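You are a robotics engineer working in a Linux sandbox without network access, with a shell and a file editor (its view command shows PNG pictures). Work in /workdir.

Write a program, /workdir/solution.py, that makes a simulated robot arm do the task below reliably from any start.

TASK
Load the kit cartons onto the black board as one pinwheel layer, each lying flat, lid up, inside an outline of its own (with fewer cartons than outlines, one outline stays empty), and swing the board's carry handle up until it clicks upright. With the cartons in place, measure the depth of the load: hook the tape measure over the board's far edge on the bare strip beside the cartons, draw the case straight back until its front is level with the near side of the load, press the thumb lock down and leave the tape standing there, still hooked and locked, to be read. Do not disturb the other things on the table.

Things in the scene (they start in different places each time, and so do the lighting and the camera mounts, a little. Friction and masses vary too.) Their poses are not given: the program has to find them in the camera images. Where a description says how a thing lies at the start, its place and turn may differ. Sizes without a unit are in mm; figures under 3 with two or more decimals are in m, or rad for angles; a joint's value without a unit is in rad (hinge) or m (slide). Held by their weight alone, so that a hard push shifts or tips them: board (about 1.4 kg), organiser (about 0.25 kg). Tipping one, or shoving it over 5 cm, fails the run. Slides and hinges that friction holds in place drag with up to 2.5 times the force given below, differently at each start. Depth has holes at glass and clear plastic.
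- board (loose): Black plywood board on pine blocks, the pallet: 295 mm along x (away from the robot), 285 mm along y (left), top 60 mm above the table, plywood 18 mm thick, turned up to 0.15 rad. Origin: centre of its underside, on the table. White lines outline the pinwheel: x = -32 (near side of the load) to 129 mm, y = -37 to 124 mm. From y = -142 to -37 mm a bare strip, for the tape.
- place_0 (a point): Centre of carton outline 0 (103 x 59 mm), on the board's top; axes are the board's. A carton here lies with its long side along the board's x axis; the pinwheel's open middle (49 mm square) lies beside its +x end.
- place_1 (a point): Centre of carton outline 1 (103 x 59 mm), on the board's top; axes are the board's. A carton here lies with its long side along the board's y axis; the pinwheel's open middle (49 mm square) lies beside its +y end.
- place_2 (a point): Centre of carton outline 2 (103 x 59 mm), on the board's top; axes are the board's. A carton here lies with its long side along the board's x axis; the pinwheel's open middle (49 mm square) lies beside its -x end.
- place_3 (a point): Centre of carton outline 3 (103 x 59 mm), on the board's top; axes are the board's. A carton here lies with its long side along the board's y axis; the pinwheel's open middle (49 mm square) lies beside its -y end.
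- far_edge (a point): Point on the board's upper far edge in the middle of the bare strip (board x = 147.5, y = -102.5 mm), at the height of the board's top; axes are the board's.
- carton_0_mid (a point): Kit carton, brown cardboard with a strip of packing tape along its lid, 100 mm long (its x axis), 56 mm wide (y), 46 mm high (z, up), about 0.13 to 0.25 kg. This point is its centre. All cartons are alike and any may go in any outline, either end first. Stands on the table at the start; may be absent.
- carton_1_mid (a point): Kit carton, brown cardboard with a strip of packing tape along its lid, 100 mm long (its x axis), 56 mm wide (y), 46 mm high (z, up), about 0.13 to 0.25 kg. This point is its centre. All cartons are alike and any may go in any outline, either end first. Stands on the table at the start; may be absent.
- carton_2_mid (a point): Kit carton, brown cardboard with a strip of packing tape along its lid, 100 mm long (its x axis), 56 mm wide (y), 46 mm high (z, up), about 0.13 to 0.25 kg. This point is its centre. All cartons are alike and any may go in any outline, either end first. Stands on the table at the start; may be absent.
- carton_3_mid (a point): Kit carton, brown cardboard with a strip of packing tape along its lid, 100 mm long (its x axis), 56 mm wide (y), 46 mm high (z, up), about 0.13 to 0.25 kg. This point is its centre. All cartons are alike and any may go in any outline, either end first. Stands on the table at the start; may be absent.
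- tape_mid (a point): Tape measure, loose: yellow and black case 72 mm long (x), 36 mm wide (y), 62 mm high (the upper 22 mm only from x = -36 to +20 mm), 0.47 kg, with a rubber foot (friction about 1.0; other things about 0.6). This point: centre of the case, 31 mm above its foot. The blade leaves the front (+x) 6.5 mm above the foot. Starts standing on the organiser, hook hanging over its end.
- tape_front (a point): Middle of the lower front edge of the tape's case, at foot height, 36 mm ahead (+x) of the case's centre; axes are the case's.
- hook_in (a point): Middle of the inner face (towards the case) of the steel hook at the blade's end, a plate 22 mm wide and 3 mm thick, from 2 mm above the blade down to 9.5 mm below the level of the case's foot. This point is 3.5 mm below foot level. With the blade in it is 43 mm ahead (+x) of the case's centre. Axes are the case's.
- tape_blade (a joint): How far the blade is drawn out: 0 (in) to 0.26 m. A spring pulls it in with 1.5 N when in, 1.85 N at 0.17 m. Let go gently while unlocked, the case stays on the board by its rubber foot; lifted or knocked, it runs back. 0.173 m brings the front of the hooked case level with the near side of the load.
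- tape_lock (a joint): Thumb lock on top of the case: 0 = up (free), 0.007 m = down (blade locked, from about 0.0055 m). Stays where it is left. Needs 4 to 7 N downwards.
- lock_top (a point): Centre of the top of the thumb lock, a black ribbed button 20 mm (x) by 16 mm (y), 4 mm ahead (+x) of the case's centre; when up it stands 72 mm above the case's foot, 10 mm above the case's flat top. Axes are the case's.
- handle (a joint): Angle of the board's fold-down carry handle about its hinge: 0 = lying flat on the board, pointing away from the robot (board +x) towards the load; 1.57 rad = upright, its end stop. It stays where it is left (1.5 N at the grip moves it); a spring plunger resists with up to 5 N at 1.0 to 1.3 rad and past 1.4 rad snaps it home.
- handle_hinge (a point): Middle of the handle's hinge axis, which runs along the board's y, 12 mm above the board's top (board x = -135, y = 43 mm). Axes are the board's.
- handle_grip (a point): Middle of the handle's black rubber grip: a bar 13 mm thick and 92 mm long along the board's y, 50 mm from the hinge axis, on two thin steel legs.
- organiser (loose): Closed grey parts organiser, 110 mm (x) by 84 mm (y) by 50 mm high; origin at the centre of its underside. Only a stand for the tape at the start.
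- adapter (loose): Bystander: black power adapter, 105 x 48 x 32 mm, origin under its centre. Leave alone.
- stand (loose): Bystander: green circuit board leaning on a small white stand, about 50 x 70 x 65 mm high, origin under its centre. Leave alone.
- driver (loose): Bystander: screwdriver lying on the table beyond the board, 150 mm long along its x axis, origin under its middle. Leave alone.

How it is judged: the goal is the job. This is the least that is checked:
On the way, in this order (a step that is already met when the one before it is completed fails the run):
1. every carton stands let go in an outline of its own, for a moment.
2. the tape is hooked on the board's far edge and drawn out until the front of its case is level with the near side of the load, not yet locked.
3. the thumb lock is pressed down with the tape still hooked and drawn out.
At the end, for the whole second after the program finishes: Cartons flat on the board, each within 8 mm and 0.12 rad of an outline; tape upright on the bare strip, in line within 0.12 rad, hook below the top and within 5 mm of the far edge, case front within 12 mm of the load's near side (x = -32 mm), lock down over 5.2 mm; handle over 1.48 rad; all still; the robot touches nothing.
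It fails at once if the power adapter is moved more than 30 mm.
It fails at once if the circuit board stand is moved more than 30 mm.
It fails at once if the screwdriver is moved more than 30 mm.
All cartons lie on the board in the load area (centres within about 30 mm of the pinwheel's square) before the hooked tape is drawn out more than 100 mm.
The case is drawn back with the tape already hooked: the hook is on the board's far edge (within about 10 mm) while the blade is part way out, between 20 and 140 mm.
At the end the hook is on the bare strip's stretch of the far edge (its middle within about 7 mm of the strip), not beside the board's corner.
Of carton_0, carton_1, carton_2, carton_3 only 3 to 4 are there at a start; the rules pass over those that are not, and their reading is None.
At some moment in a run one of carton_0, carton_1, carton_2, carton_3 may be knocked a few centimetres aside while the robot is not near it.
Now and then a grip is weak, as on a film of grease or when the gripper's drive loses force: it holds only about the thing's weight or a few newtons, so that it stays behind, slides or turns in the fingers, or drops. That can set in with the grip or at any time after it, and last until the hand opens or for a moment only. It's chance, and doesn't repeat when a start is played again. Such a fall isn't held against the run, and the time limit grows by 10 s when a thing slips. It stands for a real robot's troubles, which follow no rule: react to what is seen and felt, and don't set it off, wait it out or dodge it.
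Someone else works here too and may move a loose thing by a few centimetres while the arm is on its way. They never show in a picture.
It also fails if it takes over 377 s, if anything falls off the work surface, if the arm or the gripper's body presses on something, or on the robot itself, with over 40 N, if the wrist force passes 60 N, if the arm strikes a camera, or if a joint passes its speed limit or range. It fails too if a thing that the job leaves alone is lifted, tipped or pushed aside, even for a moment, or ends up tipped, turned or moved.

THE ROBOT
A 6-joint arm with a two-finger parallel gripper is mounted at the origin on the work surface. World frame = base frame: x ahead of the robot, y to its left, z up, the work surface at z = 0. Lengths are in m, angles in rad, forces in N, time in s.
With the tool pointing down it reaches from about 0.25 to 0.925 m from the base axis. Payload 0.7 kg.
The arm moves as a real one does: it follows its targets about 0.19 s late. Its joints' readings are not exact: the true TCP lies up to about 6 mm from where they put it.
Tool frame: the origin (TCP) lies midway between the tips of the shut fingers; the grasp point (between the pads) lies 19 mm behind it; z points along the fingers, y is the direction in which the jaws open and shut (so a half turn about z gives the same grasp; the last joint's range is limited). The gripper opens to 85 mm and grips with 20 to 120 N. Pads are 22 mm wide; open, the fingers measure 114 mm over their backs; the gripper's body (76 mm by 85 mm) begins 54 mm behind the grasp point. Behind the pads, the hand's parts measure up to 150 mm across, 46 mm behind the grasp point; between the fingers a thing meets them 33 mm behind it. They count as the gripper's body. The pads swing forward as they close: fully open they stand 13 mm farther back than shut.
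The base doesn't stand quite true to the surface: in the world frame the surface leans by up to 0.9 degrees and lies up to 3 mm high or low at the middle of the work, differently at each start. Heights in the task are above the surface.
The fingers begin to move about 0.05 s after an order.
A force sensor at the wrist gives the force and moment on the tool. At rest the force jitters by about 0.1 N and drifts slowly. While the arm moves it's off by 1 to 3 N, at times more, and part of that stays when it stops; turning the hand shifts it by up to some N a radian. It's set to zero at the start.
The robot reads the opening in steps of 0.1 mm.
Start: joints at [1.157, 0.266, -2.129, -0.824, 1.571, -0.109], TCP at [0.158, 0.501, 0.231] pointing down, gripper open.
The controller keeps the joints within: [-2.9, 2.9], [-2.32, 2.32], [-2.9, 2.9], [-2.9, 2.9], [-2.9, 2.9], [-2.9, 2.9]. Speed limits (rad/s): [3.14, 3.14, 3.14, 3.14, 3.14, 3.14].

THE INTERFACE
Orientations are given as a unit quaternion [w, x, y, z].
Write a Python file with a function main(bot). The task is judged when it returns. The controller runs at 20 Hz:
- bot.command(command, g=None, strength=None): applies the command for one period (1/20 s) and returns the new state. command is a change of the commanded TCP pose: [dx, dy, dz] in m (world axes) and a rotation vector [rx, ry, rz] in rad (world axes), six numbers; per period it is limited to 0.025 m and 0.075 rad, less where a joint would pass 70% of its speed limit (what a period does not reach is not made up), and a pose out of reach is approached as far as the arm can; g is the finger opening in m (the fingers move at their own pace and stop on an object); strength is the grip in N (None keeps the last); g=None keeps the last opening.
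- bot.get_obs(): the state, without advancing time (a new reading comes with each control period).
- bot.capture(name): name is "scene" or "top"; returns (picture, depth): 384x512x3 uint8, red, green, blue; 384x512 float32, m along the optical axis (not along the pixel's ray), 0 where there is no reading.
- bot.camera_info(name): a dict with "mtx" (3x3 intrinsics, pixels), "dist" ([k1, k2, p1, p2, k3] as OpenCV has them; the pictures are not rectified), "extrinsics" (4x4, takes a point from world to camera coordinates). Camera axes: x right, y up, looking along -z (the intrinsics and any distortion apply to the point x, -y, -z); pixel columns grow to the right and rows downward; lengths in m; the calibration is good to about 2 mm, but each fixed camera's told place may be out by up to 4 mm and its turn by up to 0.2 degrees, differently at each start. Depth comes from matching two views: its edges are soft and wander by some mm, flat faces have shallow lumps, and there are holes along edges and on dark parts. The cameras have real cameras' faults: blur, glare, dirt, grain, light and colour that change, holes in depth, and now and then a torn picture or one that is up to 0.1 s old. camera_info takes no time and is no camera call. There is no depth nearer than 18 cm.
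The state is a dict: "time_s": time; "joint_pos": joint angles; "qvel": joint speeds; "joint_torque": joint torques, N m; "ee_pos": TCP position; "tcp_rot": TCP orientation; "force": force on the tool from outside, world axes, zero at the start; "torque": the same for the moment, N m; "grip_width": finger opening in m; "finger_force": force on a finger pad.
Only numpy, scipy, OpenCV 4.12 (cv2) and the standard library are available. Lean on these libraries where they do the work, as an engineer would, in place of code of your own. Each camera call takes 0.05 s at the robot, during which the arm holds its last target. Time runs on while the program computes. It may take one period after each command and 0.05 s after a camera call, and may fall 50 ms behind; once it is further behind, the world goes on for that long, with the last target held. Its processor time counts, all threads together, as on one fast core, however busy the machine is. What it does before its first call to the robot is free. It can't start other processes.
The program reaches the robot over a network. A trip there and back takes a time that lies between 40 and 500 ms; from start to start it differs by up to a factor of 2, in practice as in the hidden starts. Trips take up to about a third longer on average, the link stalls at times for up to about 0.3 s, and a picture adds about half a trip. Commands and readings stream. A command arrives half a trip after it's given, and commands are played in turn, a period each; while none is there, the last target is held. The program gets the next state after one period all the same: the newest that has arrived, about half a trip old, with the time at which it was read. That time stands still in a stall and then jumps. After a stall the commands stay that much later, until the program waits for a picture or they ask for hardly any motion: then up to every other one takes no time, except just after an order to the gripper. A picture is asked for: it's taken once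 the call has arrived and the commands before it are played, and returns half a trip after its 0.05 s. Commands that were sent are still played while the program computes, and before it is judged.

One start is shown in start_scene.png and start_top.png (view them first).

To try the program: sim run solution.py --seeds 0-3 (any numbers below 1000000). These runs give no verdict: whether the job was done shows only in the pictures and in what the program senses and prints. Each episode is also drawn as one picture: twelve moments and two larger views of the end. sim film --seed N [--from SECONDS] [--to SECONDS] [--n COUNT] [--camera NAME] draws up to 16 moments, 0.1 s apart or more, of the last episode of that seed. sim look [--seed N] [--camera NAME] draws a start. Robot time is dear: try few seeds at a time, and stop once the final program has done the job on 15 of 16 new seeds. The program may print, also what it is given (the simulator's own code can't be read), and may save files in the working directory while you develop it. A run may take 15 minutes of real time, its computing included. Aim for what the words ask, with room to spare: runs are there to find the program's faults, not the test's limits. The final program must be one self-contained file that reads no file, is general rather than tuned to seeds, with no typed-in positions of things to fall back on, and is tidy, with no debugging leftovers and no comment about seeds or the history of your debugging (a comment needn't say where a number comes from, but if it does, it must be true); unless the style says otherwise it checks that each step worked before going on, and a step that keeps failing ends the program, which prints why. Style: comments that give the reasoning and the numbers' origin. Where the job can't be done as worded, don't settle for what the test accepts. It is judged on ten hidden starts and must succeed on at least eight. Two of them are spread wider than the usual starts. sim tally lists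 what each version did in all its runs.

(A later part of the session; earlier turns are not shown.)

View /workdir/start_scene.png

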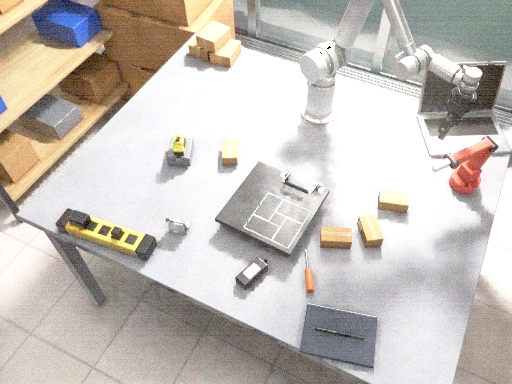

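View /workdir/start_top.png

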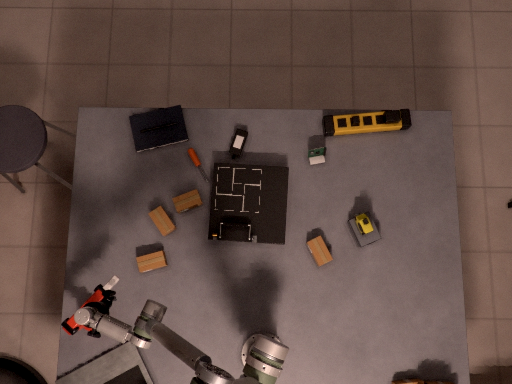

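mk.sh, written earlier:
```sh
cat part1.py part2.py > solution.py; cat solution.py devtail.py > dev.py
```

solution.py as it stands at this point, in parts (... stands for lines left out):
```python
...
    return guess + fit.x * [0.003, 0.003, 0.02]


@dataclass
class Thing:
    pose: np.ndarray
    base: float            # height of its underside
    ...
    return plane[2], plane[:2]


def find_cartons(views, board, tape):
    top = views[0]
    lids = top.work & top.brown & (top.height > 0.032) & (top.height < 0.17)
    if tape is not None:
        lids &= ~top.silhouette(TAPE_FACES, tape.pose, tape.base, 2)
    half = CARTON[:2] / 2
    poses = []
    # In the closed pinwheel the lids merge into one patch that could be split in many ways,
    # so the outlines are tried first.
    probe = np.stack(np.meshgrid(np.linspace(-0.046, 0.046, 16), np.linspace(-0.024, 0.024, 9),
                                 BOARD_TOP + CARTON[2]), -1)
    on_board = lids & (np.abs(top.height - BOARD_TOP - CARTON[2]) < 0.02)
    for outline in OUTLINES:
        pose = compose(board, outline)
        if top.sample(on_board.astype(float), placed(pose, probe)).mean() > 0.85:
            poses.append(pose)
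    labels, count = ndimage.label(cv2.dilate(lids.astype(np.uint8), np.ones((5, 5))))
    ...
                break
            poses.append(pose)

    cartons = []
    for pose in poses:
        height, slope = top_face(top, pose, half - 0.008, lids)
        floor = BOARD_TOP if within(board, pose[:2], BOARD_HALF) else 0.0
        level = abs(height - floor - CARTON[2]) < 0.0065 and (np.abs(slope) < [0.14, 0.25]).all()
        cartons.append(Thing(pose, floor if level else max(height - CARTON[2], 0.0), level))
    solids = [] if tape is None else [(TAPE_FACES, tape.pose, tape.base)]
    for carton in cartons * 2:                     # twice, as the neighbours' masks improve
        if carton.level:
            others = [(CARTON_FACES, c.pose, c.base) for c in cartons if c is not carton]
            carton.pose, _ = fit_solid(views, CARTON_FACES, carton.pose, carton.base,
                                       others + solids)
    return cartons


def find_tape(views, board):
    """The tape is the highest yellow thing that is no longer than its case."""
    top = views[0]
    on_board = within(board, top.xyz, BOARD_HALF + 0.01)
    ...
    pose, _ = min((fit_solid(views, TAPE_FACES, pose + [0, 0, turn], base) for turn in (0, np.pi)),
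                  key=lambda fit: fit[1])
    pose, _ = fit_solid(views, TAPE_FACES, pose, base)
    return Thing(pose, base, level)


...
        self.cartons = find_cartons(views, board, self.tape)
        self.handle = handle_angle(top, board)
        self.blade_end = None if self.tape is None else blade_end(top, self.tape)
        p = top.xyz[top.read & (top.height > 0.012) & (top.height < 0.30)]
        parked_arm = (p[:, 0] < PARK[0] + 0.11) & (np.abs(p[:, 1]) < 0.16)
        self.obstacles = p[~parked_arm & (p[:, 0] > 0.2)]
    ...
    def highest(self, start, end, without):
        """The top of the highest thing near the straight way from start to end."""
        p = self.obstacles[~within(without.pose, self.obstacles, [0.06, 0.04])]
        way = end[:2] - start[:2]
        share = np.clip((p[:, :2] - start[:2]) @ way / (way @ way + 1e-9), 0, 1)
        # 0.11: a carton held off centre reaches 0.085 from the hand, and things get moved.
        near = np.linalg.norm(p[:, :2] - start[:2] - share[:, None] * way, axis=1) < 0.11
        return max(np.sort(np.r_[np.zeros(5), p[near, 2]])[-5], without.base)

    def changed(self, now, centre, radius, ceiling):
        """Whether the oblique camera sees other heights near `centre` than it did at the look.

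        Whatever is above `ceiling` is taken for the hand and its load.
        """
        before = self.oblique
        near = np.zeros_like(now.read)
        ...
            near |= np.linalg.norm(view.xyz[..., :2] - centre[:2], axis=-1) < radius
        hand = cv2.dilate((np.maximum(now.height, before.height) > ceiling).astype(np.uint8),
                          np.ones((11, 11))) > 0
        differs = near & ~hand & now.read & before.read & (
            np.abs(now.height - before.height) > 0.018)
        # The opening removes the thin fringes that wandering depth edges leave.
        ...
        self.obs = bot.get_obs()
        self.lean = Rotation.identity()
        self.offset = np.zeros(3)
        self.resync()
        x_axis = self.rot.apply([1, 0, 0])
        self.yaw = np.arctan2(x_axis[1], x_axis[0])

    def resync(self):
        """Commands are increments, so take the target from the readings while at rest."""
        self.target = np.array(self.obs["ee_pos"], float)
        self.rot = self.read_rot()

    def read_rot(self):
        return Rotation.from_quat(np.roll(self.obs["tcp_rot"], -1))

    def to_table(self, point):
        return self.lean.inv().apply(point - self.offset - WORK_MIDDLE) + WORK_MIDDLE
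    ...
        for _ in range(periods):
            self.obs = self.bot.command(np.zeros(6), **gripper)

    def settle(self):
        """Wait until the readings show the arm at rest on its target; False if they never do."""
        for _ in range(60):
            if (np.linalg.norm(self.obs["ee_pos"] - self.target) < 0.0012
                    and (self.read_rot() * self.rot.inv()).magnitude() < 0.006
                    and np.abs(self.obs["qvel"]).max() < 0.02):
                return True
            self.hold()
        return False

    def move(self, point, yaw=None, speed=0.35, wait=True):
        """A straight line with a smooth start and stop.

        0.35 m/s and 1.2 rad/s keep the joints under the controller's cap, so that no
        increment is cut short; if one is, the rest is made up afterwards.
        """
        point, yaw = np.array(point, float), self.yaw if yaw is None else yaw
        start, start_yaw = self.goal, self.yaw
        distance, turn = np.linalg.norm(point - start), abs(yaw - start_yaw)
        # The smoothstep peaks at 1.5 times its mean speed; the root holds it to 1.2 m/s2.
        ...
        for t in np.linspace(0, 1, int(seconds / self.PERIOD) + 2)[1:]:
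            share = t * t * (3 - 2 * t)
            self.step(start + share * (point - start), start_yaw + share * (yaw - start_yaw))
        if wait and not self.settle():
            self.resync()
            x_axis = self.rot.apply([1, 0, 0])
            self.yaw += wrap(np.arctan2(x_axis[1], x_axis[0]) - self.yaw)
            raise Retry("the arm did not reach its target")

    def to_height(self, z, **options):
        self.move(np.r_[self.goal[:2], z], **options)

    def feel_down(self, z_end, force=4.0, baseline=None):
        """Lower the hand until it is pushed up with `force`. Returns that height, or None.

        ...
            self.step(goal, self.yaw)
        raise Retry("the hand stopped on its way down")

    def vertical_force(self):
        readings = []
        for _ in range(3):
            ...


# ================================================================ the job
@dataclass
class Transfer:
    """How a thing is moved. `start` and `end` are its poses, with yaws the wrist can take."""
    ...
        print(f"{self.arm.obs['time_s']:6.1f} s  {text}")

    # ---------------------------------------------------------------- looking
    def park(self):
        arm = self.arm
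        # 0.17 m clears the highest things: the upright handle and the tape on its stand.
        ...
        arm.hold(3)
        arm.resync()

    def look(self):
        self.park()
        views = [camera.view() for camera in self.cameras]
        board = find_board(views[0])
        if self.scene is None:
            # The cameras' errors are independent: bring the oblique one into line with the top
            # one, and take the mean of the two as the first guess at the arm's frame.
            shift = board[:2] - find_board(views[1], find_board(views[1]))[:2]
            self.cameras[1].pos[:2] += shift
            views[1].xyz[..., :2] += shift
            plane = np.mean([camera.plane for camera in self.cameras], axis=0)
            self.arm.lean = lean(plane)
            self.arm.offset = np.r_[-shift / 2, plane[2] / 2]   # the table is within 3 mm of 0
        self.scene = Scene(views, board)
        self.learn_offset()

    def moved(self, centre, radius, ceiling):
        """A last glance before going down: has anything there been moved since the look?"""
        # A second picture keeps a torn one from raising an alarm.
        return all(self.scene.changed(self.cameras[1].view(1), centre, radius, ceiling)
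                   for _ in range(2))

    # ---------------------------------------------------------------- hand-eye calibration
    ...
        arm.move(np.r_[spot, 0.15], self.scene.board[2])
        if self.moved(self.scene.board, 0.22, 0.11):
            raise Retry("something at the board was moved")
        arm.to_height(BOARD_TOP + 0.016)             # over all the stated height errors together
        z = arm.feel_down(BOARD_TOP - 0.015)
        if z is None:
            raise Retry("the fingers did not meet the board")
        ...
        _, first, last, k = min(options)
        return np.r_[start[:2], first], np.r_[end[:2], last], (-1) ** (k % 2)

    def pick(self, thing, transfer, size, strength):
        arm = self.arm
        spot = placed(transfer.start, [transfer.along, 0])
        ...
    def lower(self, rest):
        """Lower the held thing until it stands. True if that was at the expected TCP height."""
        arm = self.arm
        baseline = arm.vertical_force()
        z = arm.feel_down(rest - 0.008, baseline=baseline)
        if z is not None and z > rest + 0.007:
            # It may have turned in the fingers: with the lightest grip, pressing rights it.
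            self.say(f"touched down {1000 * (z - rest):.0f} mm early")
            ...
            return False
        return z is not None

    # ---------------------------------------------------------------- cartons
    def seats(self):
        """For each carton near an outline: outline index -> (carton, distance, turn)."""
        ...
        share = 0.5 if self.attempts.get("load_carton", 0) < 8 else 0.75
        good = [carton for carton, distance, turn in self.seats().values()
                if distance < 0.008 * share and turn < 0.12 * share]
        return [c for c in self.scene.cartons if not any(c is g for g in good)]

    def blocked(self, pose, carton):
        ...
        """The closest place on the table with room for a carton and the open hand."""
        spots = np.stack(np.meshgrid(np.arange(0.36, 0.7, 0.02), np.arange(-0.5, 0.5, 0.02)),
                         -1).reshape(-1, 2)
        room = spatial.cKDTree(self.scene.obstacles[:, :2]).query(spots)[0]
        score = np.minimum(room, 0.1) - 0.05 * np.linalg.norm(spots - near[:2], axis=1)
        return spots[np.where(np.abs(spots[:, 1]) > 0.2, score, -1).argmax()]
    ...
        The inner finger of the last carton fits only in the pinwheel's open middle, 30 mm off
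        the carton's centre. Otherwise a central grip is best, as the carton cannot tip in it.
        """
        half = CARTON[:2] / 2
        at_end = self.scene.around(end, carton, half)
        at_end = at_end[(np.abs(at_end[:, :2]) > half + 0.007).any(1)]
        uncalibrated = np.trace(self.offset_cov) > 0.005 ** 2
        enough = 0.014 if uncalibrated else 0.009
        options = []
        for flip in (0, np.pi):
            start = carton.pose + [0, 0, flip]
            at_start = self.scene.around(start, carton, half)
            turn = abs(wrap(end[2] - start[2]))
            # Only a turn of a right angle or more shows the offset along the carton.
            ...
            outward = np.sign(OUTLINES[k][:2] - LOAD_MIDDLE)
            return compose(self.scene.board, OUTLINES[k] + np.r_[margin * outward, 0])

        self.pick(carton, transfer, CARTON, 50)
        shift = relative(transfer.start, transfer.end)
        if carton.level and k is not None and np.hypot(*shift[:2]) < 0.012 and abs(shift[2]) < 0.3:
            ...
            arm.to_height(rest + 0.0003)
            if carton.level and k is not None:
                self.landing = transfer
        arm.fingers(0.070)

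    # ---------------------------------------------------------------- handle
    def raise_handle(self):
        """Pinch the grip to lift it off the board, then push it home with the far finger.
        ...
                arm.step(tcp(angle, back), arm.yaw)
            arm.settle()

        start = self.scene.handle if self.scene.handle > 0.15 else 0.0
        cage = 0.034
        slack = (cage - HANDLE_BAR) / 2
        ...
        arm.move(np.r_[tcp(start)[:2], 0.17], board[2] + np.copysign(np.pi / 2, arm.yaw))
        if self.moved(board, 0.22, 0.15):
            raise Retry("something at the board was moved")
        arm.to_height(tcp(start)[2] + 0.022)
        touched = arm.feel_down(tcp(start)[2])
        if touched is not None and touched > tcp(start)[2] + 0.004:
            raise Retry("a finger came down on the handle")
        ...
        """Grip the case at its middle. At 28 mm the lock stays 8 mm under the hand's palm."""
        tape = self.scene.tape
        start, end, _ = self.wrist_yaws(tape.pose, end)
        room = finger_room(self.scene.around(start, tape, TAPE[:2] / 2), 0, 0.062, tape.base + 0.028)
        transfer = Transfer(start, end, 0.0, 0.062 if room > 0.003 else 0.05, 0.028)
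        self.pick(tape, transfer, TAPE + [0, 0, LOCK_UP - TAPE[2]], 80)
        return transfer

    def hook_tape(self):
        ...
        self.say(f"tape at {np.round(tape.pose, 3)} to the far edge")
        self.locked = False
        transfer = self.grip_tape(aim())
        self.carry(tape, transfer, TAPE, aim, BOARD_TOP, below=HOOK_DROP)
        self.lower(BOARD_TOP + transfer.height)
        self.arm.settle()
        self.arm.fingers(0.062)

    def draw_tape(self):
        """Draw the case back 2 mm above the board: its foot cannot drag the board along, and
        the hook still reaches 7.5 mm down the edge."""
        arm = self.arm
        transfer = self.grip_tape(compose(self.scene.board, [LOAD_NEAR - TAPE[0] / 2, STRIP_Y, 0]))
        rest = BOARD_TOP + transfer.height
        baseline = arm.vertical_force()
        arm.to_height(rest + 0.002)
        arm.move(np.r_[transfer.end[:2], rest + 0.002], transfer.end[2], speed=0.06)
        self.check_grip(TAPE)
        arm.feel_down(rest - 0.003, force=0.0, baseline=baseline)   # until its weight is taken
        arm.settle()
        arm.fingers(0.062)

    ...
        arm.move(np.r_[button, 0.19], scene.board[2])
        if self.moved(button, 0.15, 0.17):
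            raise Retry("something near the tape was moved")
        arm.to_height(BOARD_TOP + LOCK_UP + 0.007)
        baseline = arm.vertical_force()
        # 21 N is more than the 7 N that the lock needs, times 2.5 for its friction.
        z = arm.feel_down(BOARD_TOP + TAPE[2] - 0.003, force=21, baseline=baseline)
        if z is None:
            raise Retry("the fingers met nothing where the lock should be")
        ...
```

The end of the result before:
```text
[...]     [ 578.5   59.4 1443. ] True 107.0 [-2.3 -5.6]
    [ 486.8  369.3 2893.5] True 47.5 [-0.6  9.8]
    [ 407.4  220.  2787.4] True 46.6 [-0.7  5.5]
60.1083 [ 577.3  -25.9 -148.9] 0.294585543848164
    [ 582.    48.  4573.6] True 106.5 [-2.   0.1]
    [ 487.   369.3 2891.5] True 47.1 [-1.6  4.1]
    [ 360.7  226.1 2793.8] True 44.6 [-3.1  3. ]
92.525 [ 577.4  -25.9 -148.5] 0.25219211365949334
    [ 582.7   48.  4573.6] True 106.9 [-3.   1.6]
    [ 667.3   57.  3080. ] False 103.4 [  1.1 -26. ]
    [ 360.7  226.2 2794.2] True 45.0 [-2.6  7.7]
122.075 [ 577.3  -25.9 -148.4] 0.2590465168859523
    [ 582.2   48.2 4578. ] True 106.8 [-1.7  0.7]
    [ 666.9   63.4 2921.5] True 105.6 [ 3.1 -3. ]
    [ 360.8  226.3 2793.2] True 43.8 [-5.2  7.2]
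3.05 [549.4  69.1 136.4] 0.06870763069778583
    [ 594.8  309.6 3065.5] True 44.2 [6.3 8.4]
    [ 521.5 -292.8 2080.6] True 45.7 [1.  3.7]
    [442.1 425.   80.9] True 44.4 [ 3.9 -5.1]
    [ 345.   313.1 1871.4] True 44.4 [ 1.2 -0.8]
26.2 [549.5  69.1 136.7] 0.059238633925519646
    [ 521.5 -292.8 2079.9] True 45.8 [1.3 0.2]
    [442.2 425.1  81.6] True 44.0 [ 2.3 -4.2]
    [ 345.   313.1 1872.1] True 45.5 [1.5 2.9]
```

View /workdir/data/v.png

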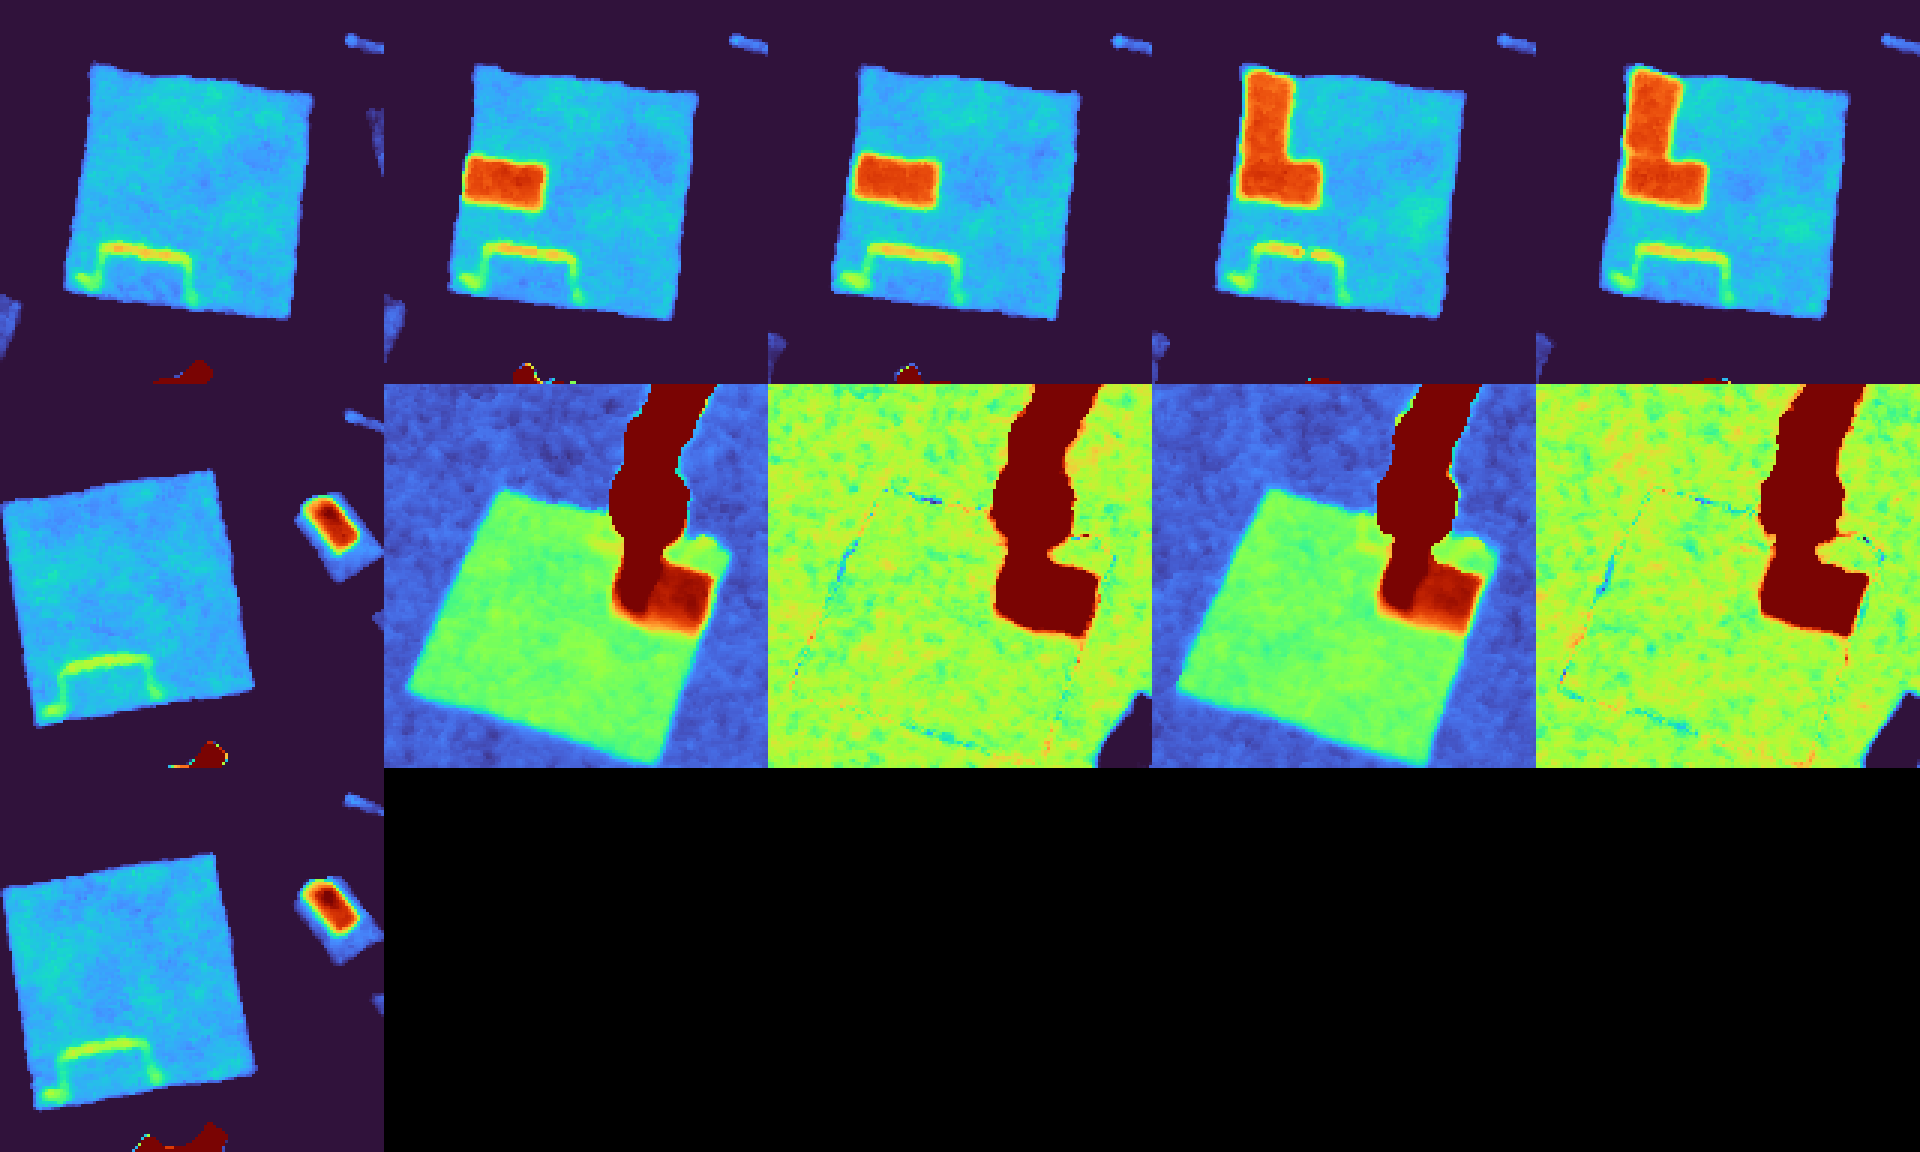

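```bash
cd /workdir; cat part1.py part2.py > solution.py; rm part1.py part2.py; echo 'cat solution.py devtail.py > dev.py' > mk.sh
cat > ed.py <<'E'
s=open('solution.py').read()
def rep(a,b):
    global s
    assert s.count(a)==1,(s.count(a),a); s=s.replace(a,b)
def between(a,b,new):
    global s
    assert s.count(a)==1,(s.count(a),a)
    i=s.index(a); j=s.index(b,i); s=s[:i]+new+s[j:]
def save(): open('solution.py','w').write(s)
E
cat > e1.py <<'E'
from ed import *
between('@dataclass\nclass Thing','def find_cartons','''@dataclass(eq=False)
class Thing:
    size: np.ndarray
    faces: list
    pose: np.ndarray
    base: float            # height of its underside
    level: bool            # stands flat, the right way up, on a known surface

    @property
    def solid(self):
        return self.faces, self.pose, self.base


def lid_points(pose, half, z):
    """A level rectangle as points about 4 mm apart."""
    x, y = (np.linspace(-h, h, int(h / 0.002) + 1) for h in half[:2])
    return placed(pose, np.stack(np.meshgrid(x, y, z), -1).reshape(-1, 3))


''')
rep("lids &= ~top.silhouette(TAPE_FACES, tape.pose, tape.base, 2)","lids &= ~top.silhouette(*tape.solid, 2)")
between("    probe = np.stack","    on_board = lids","")
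rep("placed(pose, probe)).mean() > 0.85:","lid_points(pose, half - 0.004, lid)).mean() > 0.85:")
rep("np.abs(top.height - BOARD_TOP - CARTON[2]) < 0.02)","np.abs(top.height - lid) < 0.02)")
rep("    poses = []\n","    lid = BOARD_TOP + CARTON[2]\n    poses = []\n")
between("    cartons = []\n","def find_tape",'''    cartons = []
    for pose in poses:
        # Any lean or a wrong side up raises the middle of the lid; the depth is good to 3 mm.
        middle = lids & within(pose, top.xyz, half - 0.014)
        height = np.median(top.height[middle]) if middle.any() else 0.0
        floor = BOARD_TOP if within(board, pose[:2], BOARD_HALF) else 0.0
        level = abs(height - floor - CARTON[2]) < 0.0055
        base = floor if level else max(height - CARTON[2], 0.0)
        cartons.append(Thing(CARTON, CARTON_FACES, pose, base, level))
    for carton in cartons * 2:                     # twice, as the neighbours' masks improve
        if carton.level:
            others = [t.solid for t in cartons + [tape] if t not in (carton, None)]
            carton.pose, _ = fit_solid(views, *carton.solid, others)
    return cartons


''')
rep("return Thing(pose, base, level)","return Thing(np.r_[TAPE[:2], LOCK_UP], TAPE_FACES, pose, base, level)")
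between("        p = top.xyz[top.read & (top.height > 0.012)","        way = end[:2]",'''        self.things = self.cartons + [self.tape] * (self.tape is not None)
        # Depth edges were seen to wander by up to 10 mm, so the things whose poses are known
        # are cut out of the point cloud with that margin and stand in as their exact shapes.
        p = top.xyz[top.read & (top.height > 0.012) & (top.height < 0.30)]
        known = (p[:, 0] < 0.2) | (p[:, 0] < PARK[0] + 0.11) & (np.abs(p[:, 1]) < 0.16)   # the arm
        known |= within(board, p, BOARD_HALF + 0.01) & (p[:, 2] < BOARD_TOP + 0.012)
        for thing in self.things:
            known |= within(thing.pose, p, thing.size[:2] / 2 + 0.012)
        self.clutter = np.vstack([p[~known], lid_points(board, BOARD_HALF, BOARD_TOP)])

    def obstacles(self, without):
        return np.vstack([self.clutter] + [lid_points(t.pose, t.size / 2, t.base + t.size[2])
                                           for t in self.things if t is not without])

    def around(self, pose, without):
        """Obstacle points within the hand's reach of a pose, in that pose's frame."""
        p = local(pose, self.obstacles(without))
        return p[np.hypot(p[:, 0], p[:, 1]) < 0.12]

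    def highest(self, start, end, without):
        """The top of the highest thing near the straight way from start to end."""
        p = self.obstacles(without)
''')
rep("def changed(self, now, centre, radius, ceiling):","def changed(self, now, centre, radius, ceiling, taken=None):")
rep("for the hand and its load.\n","for the hand and its load, and the place\n        of the thing `taken` is passed over.\n")
rep("        differs = near & ~hand","        if taken is not None:\n            hand |= before.silhouette(*taken.solid, 4)\n        differs = near & ~hand")
between("    def settle(self):","    def move(self",'''    def settle(self):
        """Wait until the arm is at rest on its target. Returns what is left of the distance.

        Sideways the wrist gives about 1 mm per newton, so a load can hold it off its target;
        then the wait ends once it has been still for a second, which is longer than any lag.
        """
        still_since = self.obs["time_s"]
        for _ in range(80):
            gap = np.linalg.norm(self.obs["ee_pos"] - self.target)
            if np.abs(self.obs["qvel"]).max() > 0.03:
                still_since = self.obs["time_s"]
            elif self.obs["time_s"] > still_since + 1 or (
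                    gap < 0.0015 and (self.read_rot() * self.rot.inv()).magnitude() < 0.008):
                break
            self.hold()
        return gap

''')
rep("cut short; if one is, the rest is made up afterwards.","cut short.")
between("        if wait and not self.settle():","            raise Retry(\"the arm did not",'''        if wait and self.settle() > 0.015:
''')
between("    def resync(self):","    def read_rot",'''    def resync(self):
        """Commands are increments, so take the target from the readings while free and at rest."""
        self.target = np.array(self.obs["ee_pos"], float)
        self.rot = self.read_rot()
        x_axis = self.rot.apply([1, 0, 0])
        self.yaw = np.arctan2(x_axis[1], x_axis[0])

''')
rep('''        self.resync()
        x_axis = self.rot.apply([1, 0, 0])
        self.yaw = np.arctan2(x_axis[1], x_axis[0])

    def resync''','''        self.resync()

    def resync''')
between("    def feel_down(","    def vertical_force",'''    def feel_down(self, z_end, baseline, lead, force=4.0):
        """Lower the hand until it is pushed up with `force`. Returns that height, or None.

        The readings are late by an unknown time, so the target never leads the last reading by
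        more than `lead`. Whatever the link does, that bounds the force at 10 N per mm of lead,
        the stiffness measured on the bare fingertips; through a held thing it is about half.
        Only the vertical force is used: the sideways readings shift as the hand turns.
        """
        goal, pushed_since = self.goal, None
        for _ in range(600):
            z, now = self.position[2], self.obs["time_s"]
            if self.obs["force"][2] - baseline < force:
                pushed_since = None
                if z < z_end + 0.0012:
                    return None
                goal[2] = min(goal[2], max(z_end, goal[2] - lead / 4, z - lead))
            elif pushed_since is None:               # one reading alone may be a jolt
                pushed_since = now
            elif now > pushed_since:
                self.step(np.r_[goal[:2], max(z, goal[2])], self.yaw)
                return z
            self.step(goal, self.yaw)
        raise Retry("the hand stopped on its way down")

''')
between("    def park(self):","        board = find_board(views[0])",'''    def look(self):
        arm = self.arm
        # 0.17 m clears the highest things: the upright handle and the tape on its stand.
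        if arm.goal[2] < 0.17:
            arm.to_height(0.175, wait=False)
        arm.move(PARK, np.clip(arm.yaw, -1.2, 1.2), wait=False)
        views = [camera.view() for camera in self.cameras]
        arm.hold(2)
        arm.settle()
        arm.resync()
''')
rep("def moved(self, centre, radius, ceiling):","def moved(self, *where):")
rep("view(1), centre, radius, ceiling)\n                   for _ in range(2))","view(1), *where) for _ in range(2))")
rep('''        arm.to_height(BOARD_TOP + 0.016)             # over all the stated height errors together
        z = arm.feel_down(BOARD_TOP - 0.015)''','''        baseline = arm.vertical_force()
        arm.to_height(BOARD_TOP + 0.014, wait=False)   # over the stated height errors together
        z = arm.feel_down(BOARD_TOP - 0.015, baseline, lead=0.002)''')
between("    def pick(self","    # ---------------------------------------------------------------- cartons",'''    def pick(self, thing, transfer, strength):
        arm = self.arm
        spot = placed(transfer.start, [transfer.along, 0])
        top = thing.base + thing.size[2]
        hover = max(top + 0.06, 0.16)                # high enough for the camera to see under it
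        arm.hold(g=transfer.opening)
        arm.move(np.r_[spot, hover], transfer.start[2])
        if self.moved(thing.pose, 0.11, hover - 0.02):
            raise Retry("something was moved while the arm was on its way")
        baseline = arm.vertical_force()
        # The open fingertips stand 5 to 13 mm above the TCP, so they start above the top. Once
        # they are past it, and there is room beside the thing, there is nothing left to meet.
        grip = thing.base + transfer.height
        plain = thing.level and transfer.room > 0.005
        arm.to_height(top + (0.002 if plain else 0.025), wait=False)
        if arm.feel_down(max(top - 0.022, grip) if plain else grip, baseline, 0.005) is not None:
            raise Retry("a finger came down on something")
        arm.to_height(grip)
        arm.fingers(0.0, strength)
        if abs(arm.width - thing.size[1]) > 0.005:
            found = arm.width
            arm.fingers(transfer.opening)
            raise Retry(f"the fingers closed to {1000 * found:.0f} mm, not on the thing's width")

    def check_grip(self, thing):
        arm = self.arm
        if arm.width < thing.size[1] - 0.006:
            if arm.width > 0.003:                    # still caught by a corner: put it down first
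                arm.feel_down(0.015, arm.vertical_force(), 0.005)
                arm.fingers(0.070)
            raise Retry("it slipped in the fingers")

    def carry(self, thing, transfer, aim, floor, below=0.0):
        """Take the held thing to over aim(), which is asked again if the board has been moved.

        It travels only 20 mm above what it passes, so that a fall is short. `below` is how far
        a part of it hangs under its underside.
        """
        arm = self.arm
        for second_look in (False, True):
            end = aim()
            transfer.end = np.r_[end[:2], transfer.end[2] + wrap(end[2] - transfer.end[2], np.pi)]
            spot = placed(transfer.end, [transfer.along, 0])
            underside = max(self.scene.highest(arm.goal, spot, thing), floor) + 0.02 + below
            z = underside + transfer.height
            if arm.goal[2] < z:
                arm.to_height(z, speed=0.2)
            self.check_grip(thing)
            arm.move(np.r_[spot, arm.goal[2]], transfer.end[2], speed=0.3, wait=second_look)
            arm.to_height(z)
            self.check_grip(thing)
            if second_look or not self.moved(transfer.end, 0.20, underside - 0.01, thing):
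                return
            self.check_grip(thing)
            self.say("something near the goal was moved; looking again")
            self.look()

    def lower(self, rest):
        """Lower the held thing to just over TCP height `rest`, where it should stand.

        Returns the force reading with it hanging free, or None if it came to stand higher.
        """
        arm = self.arm
        baseline = arm.vertical_force()
        z = arm.feel_down(rest + 0.005, baseline, lead=0.007)
        if z is None:
            return baseline
        self.say(f"touched down {1000 * (z - rest):.0f} mm early")
        if z > rest + 0.012:
            # It may have turned in the fingers: with the lightest grip, pressing rights it.
            arm.hold(6, strength=20)
            arm.feel_down(rest, baseline, lead=0.004, force=12)
            return None
        arm.to_height(z + 0.004)
        return baseline

''')
rep("for c in self.scene.cartons if not any(c is g for g in good)]","for c in self.scene.cartons if c not in good]")
rep("self.scene.obstacles[:, :2]","self.scene.obstacles(None)[:, :2]")
rep('''        half = CARTON[:2] / 2
        at_end = self.scene.around(end, carton, half)
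        at_end = at_end[(np.abs(at_end[:, :2]) > half + 0.007).any(1)]
''','''        at_end = self.scene.around(end, carton)
''')
rep("self.scene.around(start, carton, half)","self.scene.around(start, carton)")
between("        self.pick(carton, transfer, CARTON, 50)","        arm.fingers(0.070)\n\n    # ----",'''        self.pick(carton, transfer, 50)
        rest = floor + transfer.height
        shift = relative(transfer.start, transfer.end)
        if carton.level and k is not None and np.hypot(*shift[:2]) < 0.012 and abs(shift[2]) < 0.3:
            arm.to_height(rest + 0.005)                # a small correction needs no carrying
            baseline = arm.vertical_force()
        else:
            self.carry(carton, transfer, aim, floor)
            baseline = self.lower(rest)
        if baseline is not None:
            transfer.end[:2] = aim(0)[:2]
            arm.move(np.r_[placed(transfer.end, [transfer.along, 0]), arm.goal[2]],
                     transfer.end[2], speed=0.03)
            arm.feel_down(rest - 0.008, baseline, lead=0.003, force=3)
            self.check_grip(carton)
            if carton.level and k is not None:
                self.landing = transfer
''')
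rep('''        arm.to_height(tcp(start)[2] + 0.022)
        touched = arm.feel_down(tcp(start)[2])''','''        baseline = arm.vertical_force()
        arm.to_height(tcp(start)[2] + 0.022, wait=False)
        touched = arm.feel_down(tcp(start)[2], baseline, lead=0.004)''')
rep("start = self.scene.handle if self.scene.handle > 0.15 else 0.0","start = self.scene.handle")
between("        room = finger_room(self.scene.around(start, tape","        return transfer",'''        room = finger_room(self.scene.around(start, tape), 0, 0.062, tape.base + 0.028)
        transfer = Transfer(start, end, 0.0, 0.062 if room > 0.003 else 0.05, 0.028, room)
        self.pick(tape, transfer, 80)
''')
between("        self.carry(tape, transfer","        self.arm.fingers(0.062)",'''        self.carry(tape, transfer, aim, BOARD_TOP, below=HOOK_DROP)
        rest = BOARD_TOP + transfer.height
        baseline = self.lower(rest)
        if baseline is not None:                       # its weight is 4.6 N
            self.arm.feel_down(rest - 0.008, baseline, lead=0.0025, force=4.5)
''')
between("        baseline = arm.vertical_force()\n        arm.to_height(rest + 0.002)","        arm.fingers(0.062)",'''        arm.to_height(rest + 0.003)
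        arm.move(np.r_[transfer.end[:2], rest + 0.003], transfer.end[2], speed=0.07)
        self.check_grip(self.scene.tape)
        arm.feel_down(rest - 0.003, arm.vertical_force(), lead=0.002, force=4.5)
''')
rep('''        arm.to_height(BOARD_TOP + LOCK_UP + 0.007)
        baseline = arm.vertical_force()
''','''        baseline = arm.vertical_force()
        arm.to_height(BOARD_TOP + LOCK_UP + 0.007, wait=False)
''')
rep("force=21, baseline=baseline)","baseline, lead=0.003, force=21)")
rep("2 mm above the board: its foot cannot drag the board along, and\n        the hook still reaches 7.5 mm","3 mm above the board: its foot cannot drag the board along, and\n        the hook still reaches 6.5 mm")
save()
E
python3 e1.py && sh mk.sh && sim run dev.py --seeds 0-1
```

```text
seed 0: stopped at 156.72 s: the program stopped with an error, or used up its computing time (156.72 s, 3.56 s of it while the program computed)
  peaks (forces smoothed over 0.04 s; joint_speed as a share of its limit): {'wrist_N': 34.19, 'joint_speed': 0.46}; upsets: ['carton_0 knocked at 56.3 s']
  printed:
    Traceback (most recent call last):
      File "/workdir/dev.py", line 1162, in main
        finally: pickle.dump({'log':r.log,'pics':r.pics,'info':{c:bot.camera_info(c) for c in('top','scene')}},open('data/r%s.pkl'%tag,'wb'))
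                 ~~~~~~~~~~~^^^^^^^^^^^^^^^^^^^^^^^^^^^^^^^^^^^^^^^^^^^^^^^^^^^^^^^^^^^^^^^^^^^^^^^^^^^^^^^^^^^^^^^^^^^^^^^^^^^^^^^^^^^^^^^^^
    OSError: [Errno 27] File too large
    tag 25947
      11.8 s  touched the board -1.0 mm from where it was seen
      12.6 s     -> load_carton seats {} n=3 lvl=TTT handle 0.26 board [ 0.5753 -0.026  -0.1479] tape [-0.0022 -0.3449 -0.0451] True blade None
      12.6 s  carton at [ 0.638 -0.285  0.162] to outline 3, gripped 0 mm off centre, 15 mm of room
      33.4 s  carton landed [0.  6.1] mm from its aim; hand-eye offset now [-3.6 -4.1  3. ] mm
      33.4 s     -> load_carton seats {3: (6.3, 0.014)} n=3 lvl=TTT handle 0.24 board [ 0.5774 -0.0258 -0.1491] tape [-0.0039 -0.3455 -0.0467] True blade None
      33.4 s  carton at [0.582 0.054 4.577] to outline 3, gripped 0 mm off centre, 15 mm of room
      47.6 s  carton landed [-0.2  0.1] mm from its aim; hand-eye offset now [-3.5 -4.1  3. ] mm
      47.6 s     -> load_carton seats {3: (0.1, 0.0)} n=3 lvl=TTT handle 0.25 board [ 0.5773 -0.0259 -0.1483] tape [-0.004  -0.3453 -0.0488] True blade None
      47.6 s  carton at [0.487 0.369 2.892] to outline 2, gripped 0 mm off centre, 15 mm of room
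      70.3 s  carton landed [2.9 0.5] mm from its aim; hand-eye offset now [-3.6 -4.9  3. ] mm
      70.3 s     -> load_carton seats {2: (2.3, 0.007), 3: (0.2, 0.001)} n=3 lvl=TTT handle 0.30 board [ 0.5778 -0.026  -0.1518] tape [-0.0034 -0.3453 -0.043 ] True blade None
      70.3 s  carton at [0.361 0.226 2.796] to outline 1, gripped 0 mm off centre, 15 mm of room
      92.0 s  carton landed [-1.3 -3.5] mm from its aim; hand-eye offset now [-2.9 -4.7  3. ] mm
      92.0 s     -> raise_handle seats {1: (3.9, 0.003), 2: (2.8, 0.011), 3: (0.1, 0.001)} n=3 lvl=TTT handle 0.27 board [ 0.5776 -0.026  -0.1502] tape [-0.0036 -0.3452 -0.0396] True blade None
     106.9 s     -> hook_tape seats {1: (3.7, 0.006), 2: (2.2, 0.012), 3: (0.5, 0.001)} n=3 lvl=TTT handle 1.57 board [ 0.5786 -0.0264 -0.1512] tape [-0.0043 -0.3451 -0.0427] True blade None
     106.9 s  tape at [ 0.522 -0.367  6.089] to the far edge
     128.0 s     -> draw_tape seats {1: (3.9, 0.005), 2: (1.7, 0.015), 3: (0.4, 0.002)} n=3 lvl=TTT handle 1.57 board [ 0.5786 -0.0264 -0.1502] tape [ 0.1124 -0.1     0.0477] True blade None
     146.6 s     -> press_lock seats {1: (3.6, 0.003), 2: (2.8, 0.015), 3: (0.5, 0.007)} n=3 lvl=TTT handle 1.53 board [ 0.5775 -0.0263 -0.1513] tape [-0.0654 -0.0981  0.0175] True blade [ 0.1467 -0.1024]
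     152.8 s  lock pressed to 65.1 mm over the board
     156.2 s     -> None seats {1: (3.5, 0.006), 2: (2.6, 0.012), 3: (0.4, 0.009)} n=3 lvl=TTT handle 1.59 board [ 0.5778 -0.0263 -0.1519] tape [-0.0658 -0.0983  0.0174] True blade [ 0.1463 -0.1006]
     156.2 s  done: cartons off by 3.5 mm / 0.006 rad, 2.6 mm / 0.012 rad, 0.4 mm / 0.009 rad; handle at 1.59 rad; tape front off by +2.2 mm, turned -0.011 rad, locked
seed 1: stopped at 169.07 s: the program stopped with an error, or used up its computing time (169.07 s, 3.2 s of it while the program computed)
  peaks (forces smoothed over 0.04 s; joint_speed as a share of its limit): {'wrist_N': 32.82, 'joint_speed': 0.5}; upsets: ['carton_2 knocked at 44.1 s']
  printed:
    Traceback (most recent call last):
      File "/workdir/dev.py", line 1162, in main
        finally: pickle.dump({'log':r.log,'pics':r.pics,'info':{c:bot.camera_info(c) for c in('top','scene')}},open('data/r%s.pkl'%tag,'wb'))
                 ~~~~~~~~~~~^^^^^^^^^^^^^^^^^^^^^^^^^^^^^^^^^^^^^^^^^^^^^^^^^^^^^^^^^^^^^^^^^^^^^^^^^^^^^^^^^^^^^^^^^^^^^^^^^^^^^^^^^^^^^^^^^
    OSError: [Errno 27] File too large
    tag 49980
      10.1 s  touched the board +0.8 mm from where it was seen
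      10.8 s     -> load_carton seats {} n=4 lvl=TTTT handle 0.03 board [0.5495 0.0691 0.1365] tape [ 0.0408 -0.2661  0.4439] True blade None
      10.8 s  carton at [0.595 0.31  3.065] to outline 3, gripped 0 mm off centre, 15 mm of room
      28.9 s  carton landed [-4.9 16.8] mm from its aim; hand-eye offset now [  6.8 -14.6   0.7] mm
      28.9 s     -> load_carton seats {3: (17.8, 0.012)} n=4 lvl=TTTT handle 0.07 board [0.5497 0.0688 0.1369] tape [ 0.0405 -0.2657  0.4436] True blade None
      28.9 s  carton at [0.531 0.159 1.72 ] to outline 3, gripped 0 mm off centre, 12 mm of room
      44.8 s  carton landed [0.3 0. ] mm from its aim; hand-eye offset now [  6.6 -14.7   0.7] mm
      44.8 s     -> load_carton seats {3: (0.3, 0.002)} n=4 lvl=TTTT handle 0.09 board [0.5497 0.0687 0.1369] tape [ 0.0405 -0.2656  0.4429] True blade None
      44.8 s  carton at [ 0.521 -0.293  2.08 ] to outline 2, gripped 0 mm off centre, 15 mm of room
      67.8 s  carton landed [-1.3 -1.3] mm from its aim; hand-eye offset now [  6.6 -13.7   0.7] mm
      67.8 s     -> load_carton seats {2: (2.2, 0.017), 3: (0.5, 0.013)} n=4 lvl=TTTT handle 0.05 board [0.5499 0.0687 0.1345] tape [ 0.0411 -0.2655  0.444 ] True blade None
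      67.8 s  carton at [0.442 0.425 0.081] to outline 1, gripped 0 mm off centre, 15 mm of room
      88.8 s  carton landed [ 0.7 -3. ] mm from its aim; hand-eye offset now [  6.5 -13.3   0.7] mm
      88.8 s     -> load_carton seats {1: (3.1, 0.01), 2: (2.5, 0.021), 3: (1.1, 0.012)} n=4 lvl=TTTT handle 0.08 board [0.5505 0.0688 0.1344] tape [ 0.0406 -0.2655  0.4427] True blade None
      88.8 s  carton at [0.317 0.353 1.874] to outline 0, gripped 31 mm off centre, 10 mm of room
     108.3 s  carton landed [-3.   0.7] mm from its aim; hand-eye offset now [  6.9 -13.7   0.7] mm
     108.3 s     -> raise_handle seats {0: (3.0, 0.022), 1: (3.1, 0.015), 2: (2.6, 0.022), 3: (1.1, 0.015)} n=4 lvl=TTTT handle 0.07 board [0.5505 0.0688 0.1342] tape [ 0.0407 -0.2655  0.4441] True blade None
     123.4 s     -> hook_tape seats {0: (3.2, 0.021), 1: (3.1, 0.014), 2: (2.7, 0.02), 3: (1.2, 0.012)} n=4 lvl=TTTT handle 1.50 board [0.5507 0.0693 0.132 ] tape [ 0.0409 -0.2658  0.4464] True blade None
     123.4 s  tape at [ 0.626 -0.189  0.578] to the far edge
     142.2 s     -> draw_tape seats {0: (3.4, 0.023), 1: (3.7, 0.011), 2: (2.7, 0.017), 3: (1.2, 0.009)} n=4 lvl=TTTT handle 1.53 board [0.5509 0.0695 0.1348] tape [ 0.1125 -0.1013  0.0259] True blade None
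     160.1 s     -> press_lock seats {0: (3.0, 0.015), 1: (3.2, 0.017), 2: (2.8, 0.022), 3: (1.2, 0.014)} n=4 lvl=TTTT handle 1.54 board [0.5506 0.0695 0.1301] tape [-0.0648 -0.0993  0.0251] True blade [ 0.1473 -0.1   ]
     165.7 s  lock pressed to 65.1 mm over the board
     168.6 s     -> None seats {0: (3.1, 0.016), 1: (3.2, 0.017), 2: (2.9, 0.023), 3: (1.3, 0.015)} n=4 lvl=TTTT handle 1.52 board [0.5507 0.0695 0.1298] tape [-0.0647 -0.0992  0.0344] True blade [ 0.1474 -0.0999]
     168.6 s  done: cartons off by 3.1 mm / 0.016 rad, 3.2 mm / 0.017 rad, 2.9 mm / 0.023 rad, 1.3 mm / 0.015 rad; handle at 1.52 rad; tape front off by +3.3 mm, turned -0.003 rad, locked
seed 0 drawn, picture: /workdir/pics/film_13_0.png
seed 1 drawn, picture: /workdir/pics/film_13_1.png
2 run
```

View /workdir/pics/film_13_1.png

```bash
cd /workdir; wc -l solution.py; grep -n "^class \|^def " solution.py
```

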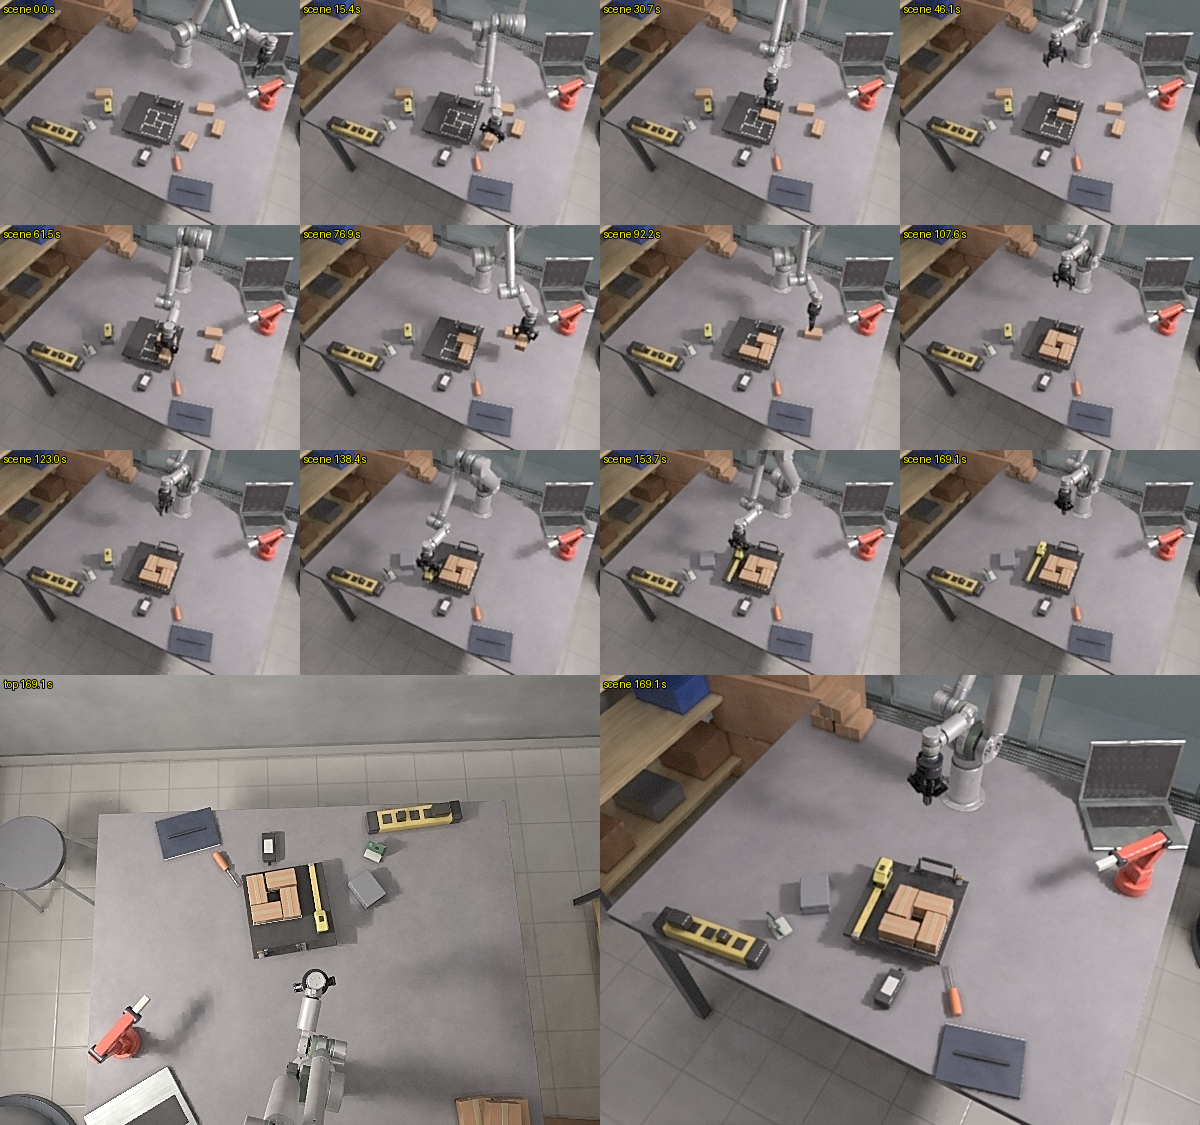

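```text
1140 solution.py
46:class Retry(Exception):
50:class GiveUp(Exception):
55:def wrap(angle, period=2 * np.pi):
59:def axes(yaw):
65:def placed(pose, points):
72:def local(pose, points):
79:def compose(pose, other):
83:def relative(pose, other):
87:def within(pose, points, half):
92:def prism(profile, width):
100:def box(x0, x1, width, z0, z1):
112:class Camera:
162:def lean(plane):
167:class View:
217:def best_rectangle(points, size, yaws, cell=0.004):
242:def fit_solid(views, faces, pose, base, others=()):
283:def find_board(view, guess=None):
323:class Thing:
335:def lid_points(pose, half, z):
341:def find_cartons(views, board, tape):
385:def find_tape(views, board):
410:def handle_angle(view, board):
420:def blade_end(view, tape):
436:class Scene:
494:def finger_room(points, along, opening, height):
512:class Arm:
641:def wrist_allows(point, yaw):
648:class Transfer:
658:class Job:
1135:def main(bot):
```

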